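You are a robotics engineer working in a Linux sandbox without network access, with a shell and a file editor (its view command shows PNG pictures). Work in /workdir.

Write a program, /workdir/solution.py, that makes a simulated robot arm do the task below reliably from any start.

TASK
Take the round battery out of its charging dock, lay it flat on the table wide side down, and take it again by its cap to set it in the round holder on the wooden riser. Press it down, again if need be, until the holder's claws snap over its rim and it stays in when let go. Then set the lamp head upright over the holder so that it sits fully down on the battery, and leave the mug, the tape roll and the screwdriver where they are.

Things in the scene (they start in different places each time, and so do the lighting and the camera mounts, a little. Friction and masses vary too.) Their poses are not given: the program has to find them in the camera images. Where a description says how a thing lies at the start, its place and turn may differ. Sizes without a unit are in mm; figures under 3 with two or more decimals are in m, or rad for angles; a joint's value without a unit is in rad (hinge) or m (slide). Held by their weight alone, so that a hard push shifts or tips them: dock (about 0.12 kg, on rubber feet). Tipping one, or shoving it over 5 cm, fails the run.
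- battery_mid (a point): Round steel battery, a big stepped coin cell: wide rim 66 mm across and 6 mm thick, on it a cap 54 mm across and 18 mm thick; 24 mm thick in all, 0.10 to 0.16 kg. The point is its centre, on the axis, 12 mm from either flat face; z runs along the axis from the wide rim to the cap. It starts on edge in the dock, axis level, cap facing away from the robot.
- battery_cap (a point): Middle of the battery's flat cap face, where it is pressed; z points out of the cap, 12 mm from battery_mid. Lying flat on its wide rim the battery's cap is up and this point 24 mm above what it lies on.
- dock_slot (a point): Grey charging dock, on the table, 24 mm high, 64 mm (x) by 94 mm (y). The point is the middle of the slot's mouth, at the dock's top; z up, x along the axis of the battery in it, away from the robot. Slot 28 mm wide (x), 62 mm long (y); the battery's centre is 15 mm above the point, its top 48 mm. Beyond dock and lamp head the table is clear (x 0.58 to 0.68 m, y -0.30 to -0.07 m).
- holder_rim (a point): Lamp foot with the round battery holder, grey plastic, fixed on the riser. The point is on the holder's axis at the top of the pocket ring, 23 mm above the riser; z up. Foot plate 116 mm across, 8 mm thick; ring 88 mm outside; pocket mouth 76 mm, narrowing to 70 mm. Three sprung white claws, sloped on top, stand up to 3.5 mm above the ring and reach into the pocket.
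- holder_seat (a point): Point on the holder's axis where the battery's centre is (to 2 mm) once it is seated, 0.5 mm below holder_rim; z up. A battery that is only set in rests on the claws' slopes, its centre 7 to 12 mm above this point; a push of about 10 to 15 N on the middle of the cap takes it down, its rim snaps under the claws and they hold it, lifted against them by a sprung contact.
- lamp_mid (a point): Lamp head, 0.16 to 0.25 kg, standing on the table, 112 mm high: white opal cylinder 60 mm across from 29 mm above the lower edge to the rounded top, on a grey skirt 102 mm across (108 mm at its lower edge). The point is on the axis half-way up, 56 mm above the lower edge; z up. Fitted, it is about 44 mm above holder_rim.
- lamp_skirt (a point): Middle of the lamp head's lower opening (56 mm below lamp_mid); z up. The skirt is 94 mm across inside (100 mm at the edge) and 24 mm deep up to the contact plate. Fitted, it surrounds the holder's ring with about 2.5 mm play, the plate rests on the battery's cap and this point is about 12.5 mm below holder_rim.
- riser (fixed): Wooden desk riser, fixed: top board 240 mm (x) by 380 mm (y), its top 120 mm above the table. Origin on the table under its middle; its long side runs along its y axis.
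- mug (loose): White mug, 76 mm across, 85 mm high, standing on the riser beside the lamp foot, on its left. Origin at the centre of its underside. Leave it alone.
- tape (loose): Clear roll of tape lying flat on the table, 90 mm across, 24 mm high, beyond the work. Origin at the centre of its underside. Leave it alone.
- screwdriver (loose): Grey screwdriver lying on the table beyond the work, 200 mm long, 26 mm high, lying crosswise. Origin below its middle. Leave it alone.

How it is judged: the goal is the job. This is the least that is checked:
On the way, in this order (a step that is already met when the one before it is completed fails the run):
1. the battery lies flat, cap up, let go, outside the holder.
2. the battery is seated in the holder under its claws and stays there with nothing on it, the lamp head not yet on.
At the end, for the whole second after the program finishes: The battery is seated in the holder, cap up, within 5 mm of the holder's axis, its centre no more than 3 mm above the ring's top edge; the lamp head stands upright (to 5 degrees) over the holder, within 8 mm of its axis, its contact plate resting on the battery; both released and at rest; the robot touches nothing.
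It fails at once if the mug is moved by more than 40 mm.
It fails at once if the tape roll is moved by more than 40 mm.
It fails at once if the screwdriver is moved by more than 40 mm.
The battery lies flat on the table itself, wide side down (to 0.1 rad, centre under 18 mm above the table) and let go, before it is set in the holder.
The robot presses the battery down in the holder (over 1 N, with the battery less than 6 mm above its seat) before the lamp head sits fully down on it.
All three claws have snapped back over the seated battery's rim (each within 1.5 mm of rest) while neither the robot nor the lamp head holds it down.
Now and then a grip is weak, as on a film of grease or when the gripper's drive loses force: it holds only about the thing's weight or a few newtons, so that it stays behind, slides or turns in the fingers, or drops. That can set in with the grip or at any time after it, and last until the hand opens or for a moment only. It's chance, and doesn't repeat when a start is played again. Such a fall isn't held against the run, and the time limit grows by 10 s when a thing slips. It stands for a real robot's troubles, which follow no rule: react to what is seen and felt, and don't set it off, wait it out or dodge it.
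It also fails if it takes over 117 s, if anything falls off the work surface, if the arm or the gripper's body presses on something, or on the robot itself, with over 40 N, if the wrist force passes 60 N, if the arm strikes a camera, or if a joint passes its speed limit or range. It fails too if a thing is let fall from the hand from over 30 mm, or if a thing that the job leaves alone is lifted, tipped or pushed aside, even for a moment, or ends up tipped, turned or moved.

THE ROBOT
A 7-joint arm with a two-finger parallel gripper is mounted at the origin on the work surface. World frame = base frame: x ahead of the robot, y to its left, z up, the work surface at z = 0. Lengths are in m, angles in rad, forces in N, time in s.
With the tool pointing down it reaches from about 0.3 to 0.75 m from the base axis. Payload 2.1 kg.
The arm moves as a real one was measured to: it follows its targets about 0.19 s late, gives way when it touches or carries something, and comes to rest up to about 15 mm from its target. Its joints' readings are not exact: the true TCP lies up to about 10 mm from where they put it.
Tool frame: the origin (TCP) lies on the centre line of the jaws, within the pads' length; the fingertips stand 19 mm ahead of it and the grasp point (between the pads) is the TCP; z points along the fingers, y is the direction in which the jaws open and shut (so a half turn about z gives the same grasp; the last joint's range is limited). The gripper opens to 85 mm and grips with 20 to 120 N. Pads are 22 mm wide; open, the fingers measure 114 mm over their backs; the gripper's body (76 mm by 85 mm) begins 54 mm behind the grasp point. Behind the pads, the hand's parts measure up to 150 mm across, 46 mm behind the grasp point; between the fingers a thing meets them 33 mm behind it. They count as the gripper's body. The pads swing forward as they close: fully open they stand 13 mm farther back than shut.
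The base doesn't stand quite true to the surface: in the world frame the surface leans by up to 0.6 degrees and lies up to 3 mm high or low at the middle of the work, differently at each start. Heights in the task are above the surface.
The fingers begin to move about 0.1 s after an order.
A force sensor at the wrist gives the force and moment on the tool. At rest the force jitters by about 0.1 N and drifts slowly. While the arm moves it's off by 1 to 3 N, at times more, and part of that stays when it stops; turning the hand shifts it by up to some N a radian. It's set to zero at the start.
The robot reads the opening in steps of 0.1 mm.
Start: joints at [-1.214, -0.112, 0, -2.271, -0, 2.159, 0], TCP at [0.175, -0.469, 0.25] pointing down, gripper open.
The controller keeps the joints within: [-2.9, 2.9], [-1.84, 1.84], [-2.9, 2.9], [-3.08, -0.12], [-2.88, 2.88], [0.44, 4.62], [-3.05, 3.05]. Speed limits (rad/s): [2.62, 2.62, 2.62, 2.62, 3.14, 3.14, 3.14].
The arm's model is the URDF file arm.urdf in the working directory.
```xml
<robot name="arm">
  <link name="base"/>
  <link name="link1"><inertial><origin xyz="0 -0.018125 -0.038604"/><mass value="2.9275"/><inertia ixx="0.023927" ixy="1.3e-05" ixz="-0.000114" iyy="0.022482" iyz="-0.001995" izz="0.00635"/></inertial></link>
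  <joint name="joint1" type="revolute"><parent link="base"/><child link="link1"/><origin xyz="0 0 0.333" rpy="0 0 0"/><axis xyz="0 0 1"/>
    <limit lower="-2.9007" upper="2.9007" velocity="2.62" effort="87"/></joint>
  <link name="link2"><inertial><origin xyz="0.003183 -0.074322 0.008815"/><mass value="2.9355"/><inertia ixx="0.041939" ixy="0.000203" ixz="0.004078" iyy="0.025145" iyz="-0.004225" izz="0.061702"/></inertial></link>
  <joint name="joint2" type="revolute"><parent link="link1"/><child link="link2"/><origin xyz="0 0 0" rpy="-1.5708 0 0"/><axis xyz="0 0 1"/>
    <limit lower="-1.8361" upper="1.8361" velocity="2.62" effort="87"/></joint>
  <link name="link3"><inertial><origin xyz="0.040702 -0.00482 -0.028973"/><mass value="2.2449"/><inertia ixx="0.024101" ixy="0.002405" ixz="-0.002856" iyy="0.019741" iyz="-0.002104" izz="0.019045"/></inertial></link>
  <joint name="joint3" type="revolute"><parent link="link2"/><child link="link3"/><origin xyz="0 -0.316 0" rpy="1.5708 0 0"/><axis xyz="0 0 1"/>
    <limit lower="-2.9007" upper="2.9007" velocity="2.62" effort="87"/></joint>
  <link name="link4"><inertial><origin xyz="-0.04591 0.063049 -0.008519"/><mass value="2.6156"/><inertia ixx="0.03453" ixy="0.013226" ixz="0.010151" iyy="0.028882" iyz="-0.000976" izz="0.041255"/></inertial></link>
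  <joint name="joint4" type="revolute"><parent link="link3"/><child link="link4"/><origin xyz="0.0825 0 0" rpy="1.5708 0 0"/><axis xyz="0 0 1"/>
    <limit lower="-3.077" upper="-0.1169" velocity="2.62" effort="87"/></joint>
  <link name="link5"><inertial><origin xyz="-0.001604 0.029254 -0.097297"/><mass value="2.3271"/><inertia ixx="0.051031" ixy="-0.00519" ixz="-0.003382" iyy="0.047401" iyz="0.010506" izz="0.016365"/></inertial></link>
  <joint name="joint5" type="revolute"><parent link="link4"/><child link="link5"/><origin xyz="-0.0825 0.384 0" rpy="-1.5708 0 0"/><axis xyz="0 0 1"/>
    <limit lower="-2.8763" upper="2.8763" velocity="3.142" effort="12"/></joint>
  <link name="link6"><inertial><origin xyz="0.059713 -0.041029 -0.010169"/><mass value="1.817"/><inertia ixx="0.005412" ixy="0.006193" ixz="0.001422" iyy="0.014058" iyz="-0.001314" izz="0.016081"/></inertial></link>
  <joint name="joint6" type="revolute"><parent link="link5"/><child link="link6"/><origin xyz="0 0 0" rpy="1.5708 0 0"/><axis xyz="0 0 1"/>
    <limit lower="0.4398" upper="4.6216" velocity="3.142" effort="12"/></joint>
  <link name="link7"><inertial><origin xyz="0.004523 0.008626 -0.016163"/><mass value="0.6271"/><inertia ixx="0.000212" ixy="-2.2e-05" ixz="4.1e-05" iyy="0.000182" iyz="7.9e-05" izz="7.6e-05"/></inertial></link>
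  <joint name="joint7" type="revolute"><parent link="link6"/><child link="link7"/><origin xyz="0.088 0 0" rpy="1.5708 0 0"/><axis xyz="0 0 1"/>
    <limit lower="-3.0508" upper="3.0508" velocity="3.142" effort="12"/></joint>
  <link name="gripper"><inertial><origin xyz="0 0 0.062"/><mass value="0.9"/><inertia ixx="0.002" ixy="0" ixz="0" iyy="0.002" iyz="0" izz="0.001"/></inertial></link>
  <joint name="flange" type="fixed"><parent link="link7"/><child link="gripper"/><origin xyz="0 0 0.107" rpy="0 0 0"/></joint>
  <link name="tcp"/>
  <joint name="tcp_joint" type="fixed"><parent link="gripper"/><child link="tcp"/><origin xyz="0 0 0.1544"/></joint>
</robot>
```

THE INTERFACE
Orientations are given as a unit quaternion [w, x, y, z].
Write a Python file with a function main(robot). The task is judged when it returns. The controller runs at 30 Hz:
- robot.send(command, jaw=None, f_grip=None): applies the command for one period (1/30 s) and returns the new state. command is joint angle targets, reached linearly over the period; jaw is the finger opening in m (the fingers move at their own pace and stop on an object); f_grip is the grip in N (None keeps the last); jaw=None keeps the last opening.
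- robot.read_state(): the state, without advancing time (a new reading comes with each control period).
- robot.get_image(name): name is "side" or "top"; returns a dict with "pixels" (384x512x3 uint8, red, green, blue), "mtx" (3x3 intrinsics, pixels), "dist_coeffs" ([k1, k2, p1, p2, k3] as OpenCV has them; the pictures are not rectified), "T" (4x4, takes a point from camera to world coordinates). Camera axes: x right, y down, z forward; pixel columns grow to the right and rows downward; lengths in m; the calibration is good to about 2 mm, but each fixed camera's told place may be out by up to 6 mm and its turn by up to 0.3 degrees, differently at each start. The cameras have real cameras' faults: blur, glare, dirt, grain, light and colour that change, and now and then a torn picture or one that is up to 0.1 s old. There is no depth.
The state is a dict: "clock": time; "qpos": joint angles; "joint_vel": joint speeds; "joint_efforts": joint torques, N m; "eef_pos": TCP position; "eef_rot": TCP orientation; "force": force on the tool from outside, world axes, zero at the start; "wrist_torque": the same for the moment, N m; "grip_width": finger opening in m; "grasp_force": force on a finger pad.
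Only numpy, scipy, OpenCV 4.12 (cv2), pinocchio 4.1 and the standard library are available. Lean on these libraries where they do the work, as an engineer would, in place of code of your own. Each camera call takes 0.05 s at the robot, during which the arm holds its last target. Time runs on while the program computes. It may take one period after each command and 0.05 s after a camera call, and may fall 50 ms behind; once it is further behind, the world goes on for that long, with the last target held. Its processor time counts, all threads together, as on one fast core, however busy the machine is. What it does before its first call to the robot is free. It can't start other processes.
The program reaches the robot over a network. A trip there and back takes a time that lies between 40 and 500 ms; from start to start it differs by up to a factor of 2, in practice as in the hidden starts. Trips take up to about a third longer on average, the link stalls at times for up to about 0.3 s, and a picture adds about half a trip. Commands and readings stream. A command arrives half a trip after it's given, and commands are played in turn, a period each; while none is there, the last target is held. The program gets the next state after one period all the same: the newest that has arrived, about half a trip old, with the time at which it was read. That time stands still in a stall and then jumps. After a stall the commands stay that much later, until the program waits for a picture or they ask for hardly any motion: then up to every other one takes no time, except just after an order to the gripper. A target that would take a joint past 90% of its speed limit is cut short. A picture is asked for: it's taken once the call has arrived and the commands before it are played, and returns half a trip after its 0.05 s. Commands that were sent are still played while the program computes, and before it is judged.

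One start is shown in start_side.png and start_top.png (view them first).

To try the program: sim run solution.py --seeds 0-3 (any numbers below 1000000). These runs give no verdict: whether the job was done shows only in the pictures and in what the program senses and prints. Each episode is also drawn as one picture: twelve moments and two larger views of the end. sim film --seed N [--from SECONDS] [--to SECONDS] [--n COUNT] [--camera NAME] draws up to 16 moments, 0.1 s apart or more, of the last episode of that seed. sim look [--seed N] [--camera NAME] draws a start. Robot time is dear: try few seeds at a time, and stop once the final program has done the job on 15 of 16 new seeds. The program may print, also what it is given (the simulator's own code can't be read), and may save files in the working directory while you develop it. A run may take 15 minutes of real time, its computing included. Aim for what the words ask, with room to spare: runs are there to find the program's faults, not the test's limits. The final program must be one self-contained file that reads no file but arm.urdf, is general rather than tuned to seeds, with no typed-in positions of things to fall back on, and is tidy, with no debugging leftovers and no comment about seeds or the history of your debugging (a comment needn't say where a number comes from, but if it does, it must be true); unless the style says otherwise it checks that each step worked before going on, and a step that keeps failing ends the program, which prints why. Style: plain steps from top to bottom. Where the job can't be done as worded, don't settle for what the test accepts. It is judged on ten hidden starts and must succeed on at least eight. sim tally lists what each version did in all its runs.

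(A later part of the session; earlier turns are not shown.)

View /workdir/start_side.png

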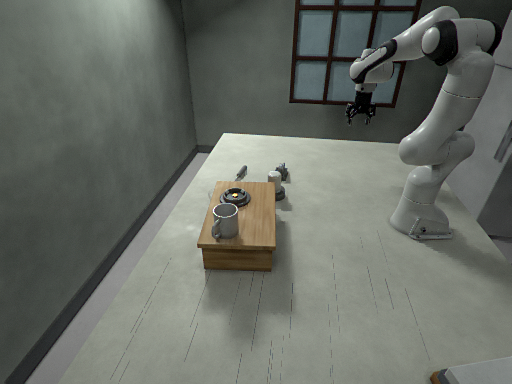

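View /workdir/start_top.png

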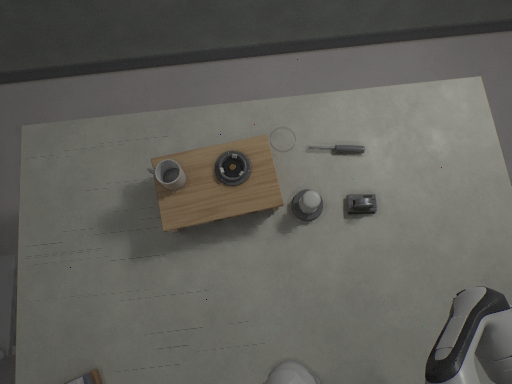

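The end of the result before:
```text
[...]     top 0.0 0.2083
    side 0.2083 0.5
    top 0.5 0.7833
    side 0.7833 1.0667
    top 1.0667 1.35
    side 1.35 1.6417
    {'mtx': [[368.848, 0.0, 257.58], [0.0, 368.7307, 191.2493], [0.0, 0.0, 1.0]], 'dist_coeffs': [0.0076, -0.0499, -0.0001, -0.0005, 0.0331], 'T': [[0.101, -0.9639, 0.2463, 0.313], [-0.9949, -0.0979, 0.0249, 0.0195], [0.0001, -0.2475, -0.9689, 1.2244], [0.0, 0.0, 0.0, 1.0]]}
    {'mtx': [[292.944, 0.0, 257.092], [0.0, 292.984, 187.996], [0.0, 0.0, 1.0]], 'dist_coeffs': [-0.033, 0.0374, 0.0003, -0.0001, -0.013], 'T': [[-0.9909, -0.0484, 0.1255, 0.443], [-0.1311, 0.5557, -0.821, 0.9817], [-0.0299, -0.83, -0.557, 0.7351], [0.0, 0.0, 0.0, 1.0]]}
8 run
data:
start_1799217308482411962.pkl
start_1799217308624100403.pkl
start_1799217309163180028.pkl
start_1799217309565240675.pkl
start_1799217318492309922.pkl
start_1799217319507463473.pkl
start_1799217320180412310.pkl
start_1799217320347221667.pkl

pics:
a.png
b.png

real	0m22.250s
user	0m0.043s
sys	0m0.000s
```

```bash
cd /workdir; cat > dev/mont.py <<'E'
import pickle,glob,cv2,numpy as np
def ortho(im,z,x0,x1,y0,y1,res):
    xs=np.arange(x1,x0,-res);ys=np.arange(y1,y0,-res)
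    Y,X=np.meshgrid(ys,xs);P=np.stack([X,Y,np.full_like(X,z)],-1).reshape(-1,3)
    Ti=np.linalg.inv(im['T']);Pc=P@Ti[:3,:3].T+Ti[:3,3]
    uv=cv2.projectPoints(Pc,np.zeros(3),np.zeros(3),np.array(im['mtx']),np.array(im['dist_coeffs']))[0].reshape(*X.shape,2).astype(np.float32)
    return cv2.remap(im['pixels'],uv[...,0],uv[...,1],cv2.INTER_CUBIC)
if __name__=='__main__':
  T=[];S=[]
  for f in sorted(glob.glob('data/start*.pkl')):
    d=pickle.load(open(f,'rb'))
    T.append(ortho(d['top'][0],0,.35,.85,-.45,.45,.001)[...,::-1])
    S.append(cv2.resize(d['side'][0]['pixels'][140:290,160:340,::-1],None,fx=2.6,fy=2.6,interpolation=cv2.INTER_CUBIC))
  cv2.imwrite('pics/a.png',np.vstack([np.hstack(T[i:i+2]) for i in range(0,8,2)]))
  cv2.imwrite('pics/b.png',np.vstack([np.hstack(S[i:i+4]) for i in range(0,8,4)]))
E
python3 dev/mont.py; ls -R pics/../ | head -40
```

View /workdir/pics/a.png

View /workdir/pics/b.png

```text
pics/../:
arm.urdf
data
dev
pics
start_side.png
start_top.png

pics/../data:
start_1799217308482411962.pkl
start_1799217308624100403.pkl
start_1799217309163180028.pkl
start_1799217309565240675.pkl
start_1799217318492309922.pkl
start_1799217319507463473.pkl
start_1799217320180412310.pkl
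start_1799217320347221667.pkl

pics/../dev:
grab.py
mont.py

pics/../pics:
a.png
b.png
```

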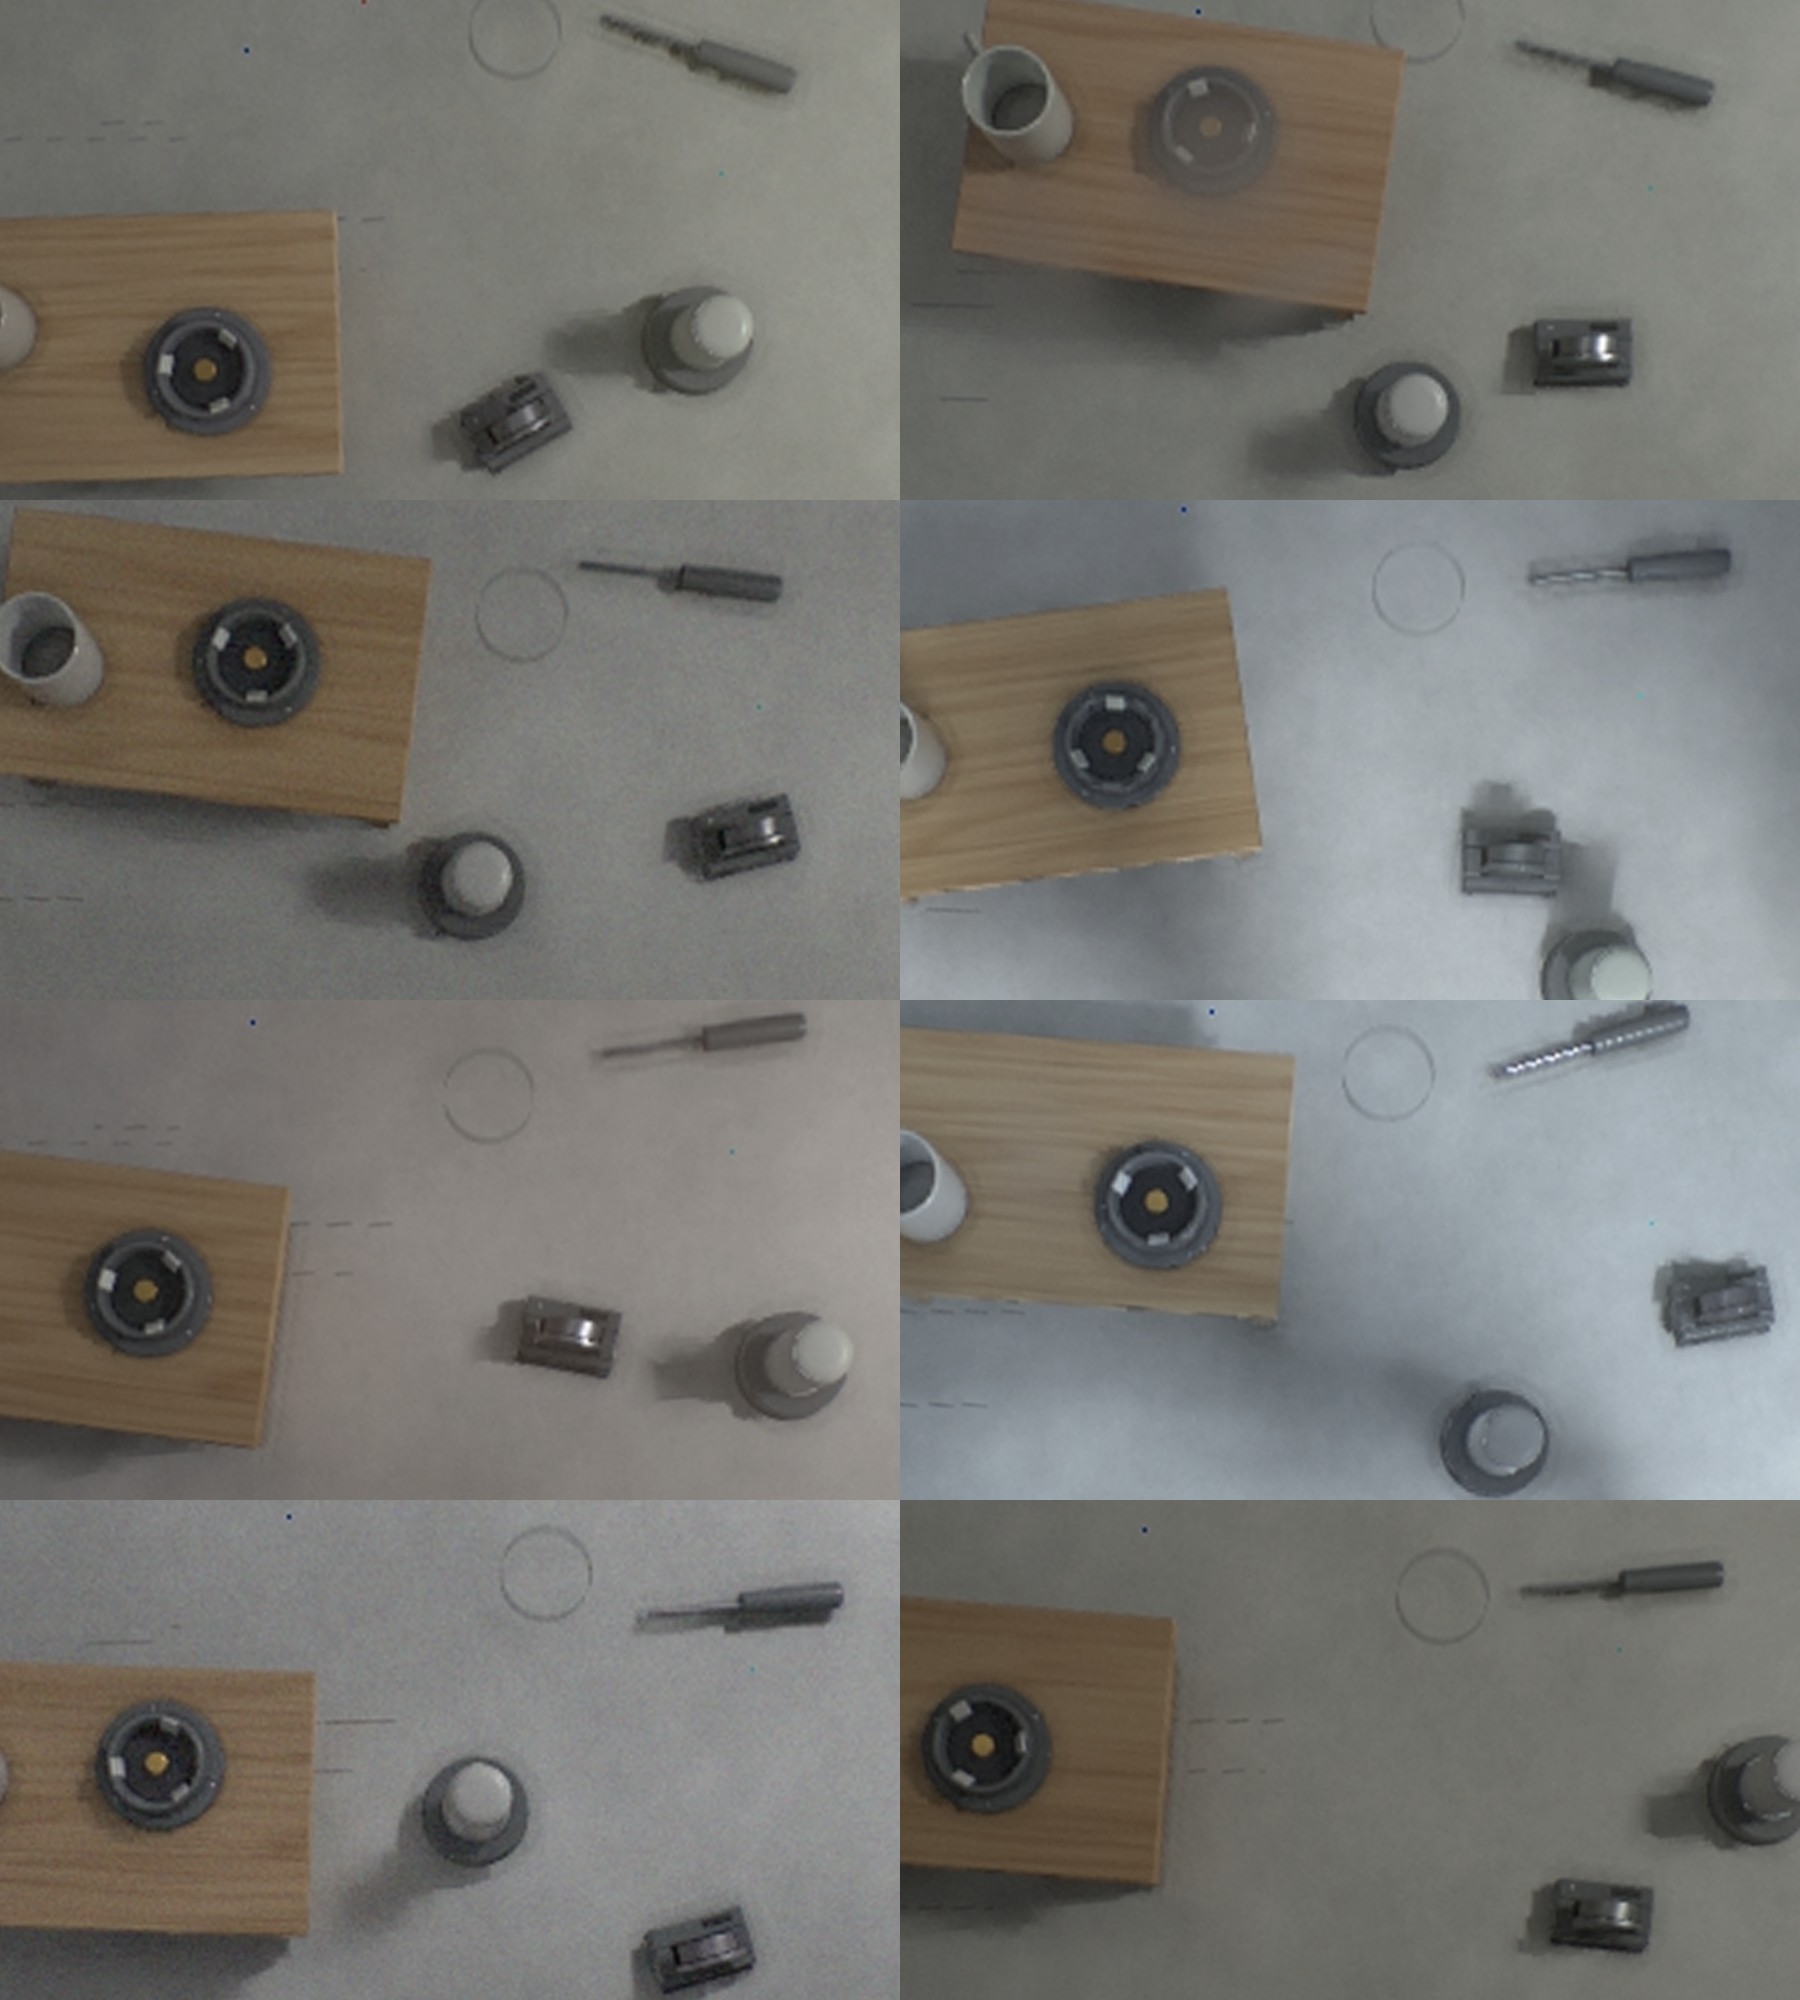

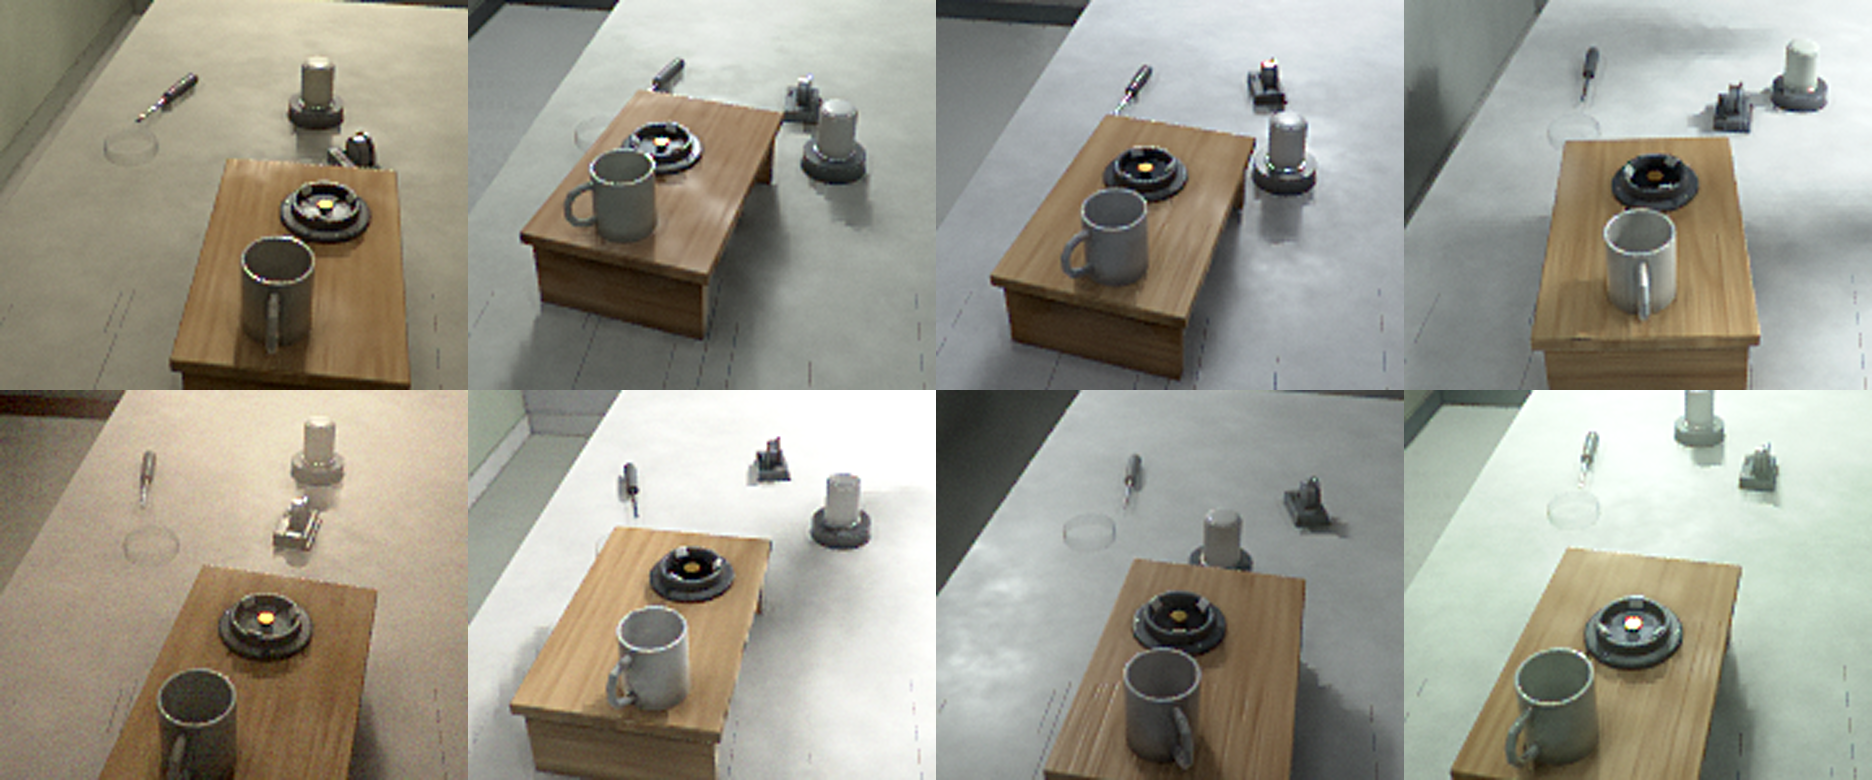

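```bash
cd /workdir; cat > dev/exp1.py <<'E'
import numpy as np, pickle, time, pinocchio as pin
from scipy.spatial.transform import Rotation as Rot, Slerp
M=pin.buildModelFromUrdf('arm.urdf');D=M.createData();F=M.getFrameId('tcp')
def fk(q):
    pin.framesForwardKinematics(M,D,q);return D.oMf[F].translation.copy(),D.oMf[F].rotation.copy()
def ik(p,R,q):
    q=q.copy()
    for i in range(20):
        p0,R0=fk(q);e=np.r_[p-p0,pin.log3(R@R0.T)]
        if np.abs(e).max()<1e-6:break
        J=pin.computeFrameJacobian(M,D,q,F,pin.LOCAL_WORLD_ALIGNED)
        q+=J.T@np.linalg.solve(J@J.T+1e-5*np.eye(6),e)
    return q
def ori(yaw,tilt): return Rot.from_euler('ZY',[yaw,-tilt]).as_matrix()@np.diag([1,-1,-1.])
def main(robot):
    L=[];I=[];s=robot.read_state();q=s['qpos'].copy();tag=['']
    def send(qq,**k):
        nonlocal s,q
        q=qq;s=robot.send(q,**k);L.append(dict(s,qc=q.copy(),pc=fk(q)[0],Rc=fk(q)[1],tag=tag[0]))
    def move(p,R,T):
        p0,R0=fk(q);w=pin.log3(R@R0.T);n=int(T*30)
        for i in range(1,n+1):
            u=i/n;u=u**3*(10-15*u+6*u*u);send(ik(p0+(np.array(p)-p0)*u,pin.exp3(w*u)@R0,q))
    def hold(T,**k):
        for i in range(int(T*30)):send(q,**k)
    def look():
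        I.append(dict(top=robot.get_image('top'),side=robot.get_image('side'),s=robot.read_state()))
    look()
    for nm,tilt in (('back',-.785),('down',0),('fwd',.785)):
        R=ori(0,tilt);tag[0]=nm+'move'
        move([.62,-.18,.2],R,2.5 if nm=='back' else 1.5);hold(1);look()
        x=.62 if tilt<=0 else .67
        move([x,-.18,.06],R,1.2);hold(1);look();hold(1.2,jaw=0.0);look()
        tag[0]=nm+'touch';f0=s['force'].copy();p=fk(q)[0]
        while s['force'][2]-f0[2]<8 and p[2]>-.02:
            p[2]-=.015/30;send(ik(p,R,q))
        tag[0]=nm+'hold';hold(1);tag[0]=nm+'up'
        move([x,-.18,.06],R,1.5);hold(.5,jaw=.085);move([.62,-.18,.2],R,1)
    pickle.dump((L,I),open('data/exp1_%d.pkl'%time.time_ns(),'wb'))
E
time sim run dev/exp1.py --seeds 1-2
cat > dev/plot.py <<'E'
import numpy as np,cv2
def plot(t,rows,fn,W=1700,H=230,marks=()):
    out=[]
    for name,Y in rows:
        Y=np.asarray(Y,float).reshape(len(t),-1);im=np.full((H,W,3),255,np.uint8);lo,hi=np.nanmin(Y),np.nanmax(Y)+1e-9
        X=((np.asarray(t)-t[0])/(t[-1]-t[0])*(W-70)+60)
        st=10**np.floor(np.log10((hi-lo)/2));st*=2 if (hi-lo)/st>10 else 1
        for v in np.arange(np.ceil(lo/st)*st,hi,st):
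            y=int(H-10-(v-lo)/(hi-lo)*(H-25));cv2.line(im,(60,y),(W,y),(220,220,220));cv2.putText(im,'%g'%round(v,5),(2,y+4),0,.4,(0,0,0))
        for v in np.arange(np.ceil(t[0]),t[-1],1 if t[-1]-t[0]<50 else 2):
            x=int((v-t[0])/(t[-1]-t[0])*(W-70)+60);cv2.line(im,(x,0),(x,H),(230,230,230));cv2.putText(im,'%d'%v,(x,H-1),0,.35,(0,0,0))
        for k in range(Y.shape[1]):
            cv2.polylines(im,[np.c_[X,H-10-(Y[:,k]-lo)/(hi-lo)*(H-25)].astype(np.int32)],False,[(0,0,255),(0,160,0),(255,0,0),(0,0,0),(200,0,200),(0,180,220),(180,180,0)][k],1)
        cv2.putText(im,name,(70,14),0,.5,(0,0,0));out.append(im)
    cv2.imwrite(fn,np.vstack(out))
E
cat > dev/p1.py <<'E'
import sys,glob,pickle,numpy as np,cv2
from plot import plot
L,I=pickle.load(open(sorted(glob.glob('data/exp1*'))[int(sys.argv[1])],'rb'))
g=lambda k:np.array([l[k] for l in L])
plot(g('clock'),[('z cmd,z',np.c_[g('pc')[:,2],g('eef_pos')[:,2]].clip(-1,.08)*1e3),('err mm',((g('eef_pos')-g('pc'))*1e3).clip(-20,20)),('qerr mrad',((g('qpos')-g('qc'))*1e3).clip(-30,30)),('F',g('force')),('T',g('wrist_torque')),('w',g('grip_width'))],'pics/a.png')
cv2.imwrite('pics/b.png',np.vstack([np.hstack([cv2.resize(I[i][c]['pixels'][y:y+150,x:x+200,::-1],None,fx=2.8,fy=2.8,interpolation=cv2.INTER_CUBIC) for i in ii]) for c,y,x in(('top',100,240),('side',90,150)) for ii in ((2,5,8),(3,6,9))]))
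E
python3 dev/p1.py 0
```

View /workdir/pics/a.png

View /workdir/pics/b.png

```text
seed 1: ran (62.79 s)
  peaks (forces smoothed over 0.04 s; joint_speed as a share of its limit): {'wrist_N': 23.4, 'joint_speed': 0.78}
seed 2: stopped at 3.13 s: the arm or the gripper's body pressed on something with over 40 N (gripper body/arm wrist3 on table_c0) (3.13 s)
  peaks (forces smoothed over 0.04 s; joint_speed as a share of its limit): {'wrist_N': 195.4, 'joint_speed': 0.73}
seed 1 drawn, picture: /workdir/pics/film_10_1.png
seed 2 drawn, picture: /workdir/pics/film_10_2.png
2 run

real	1m44.606s
user	0m0.036s
sys	0m0.011s
```

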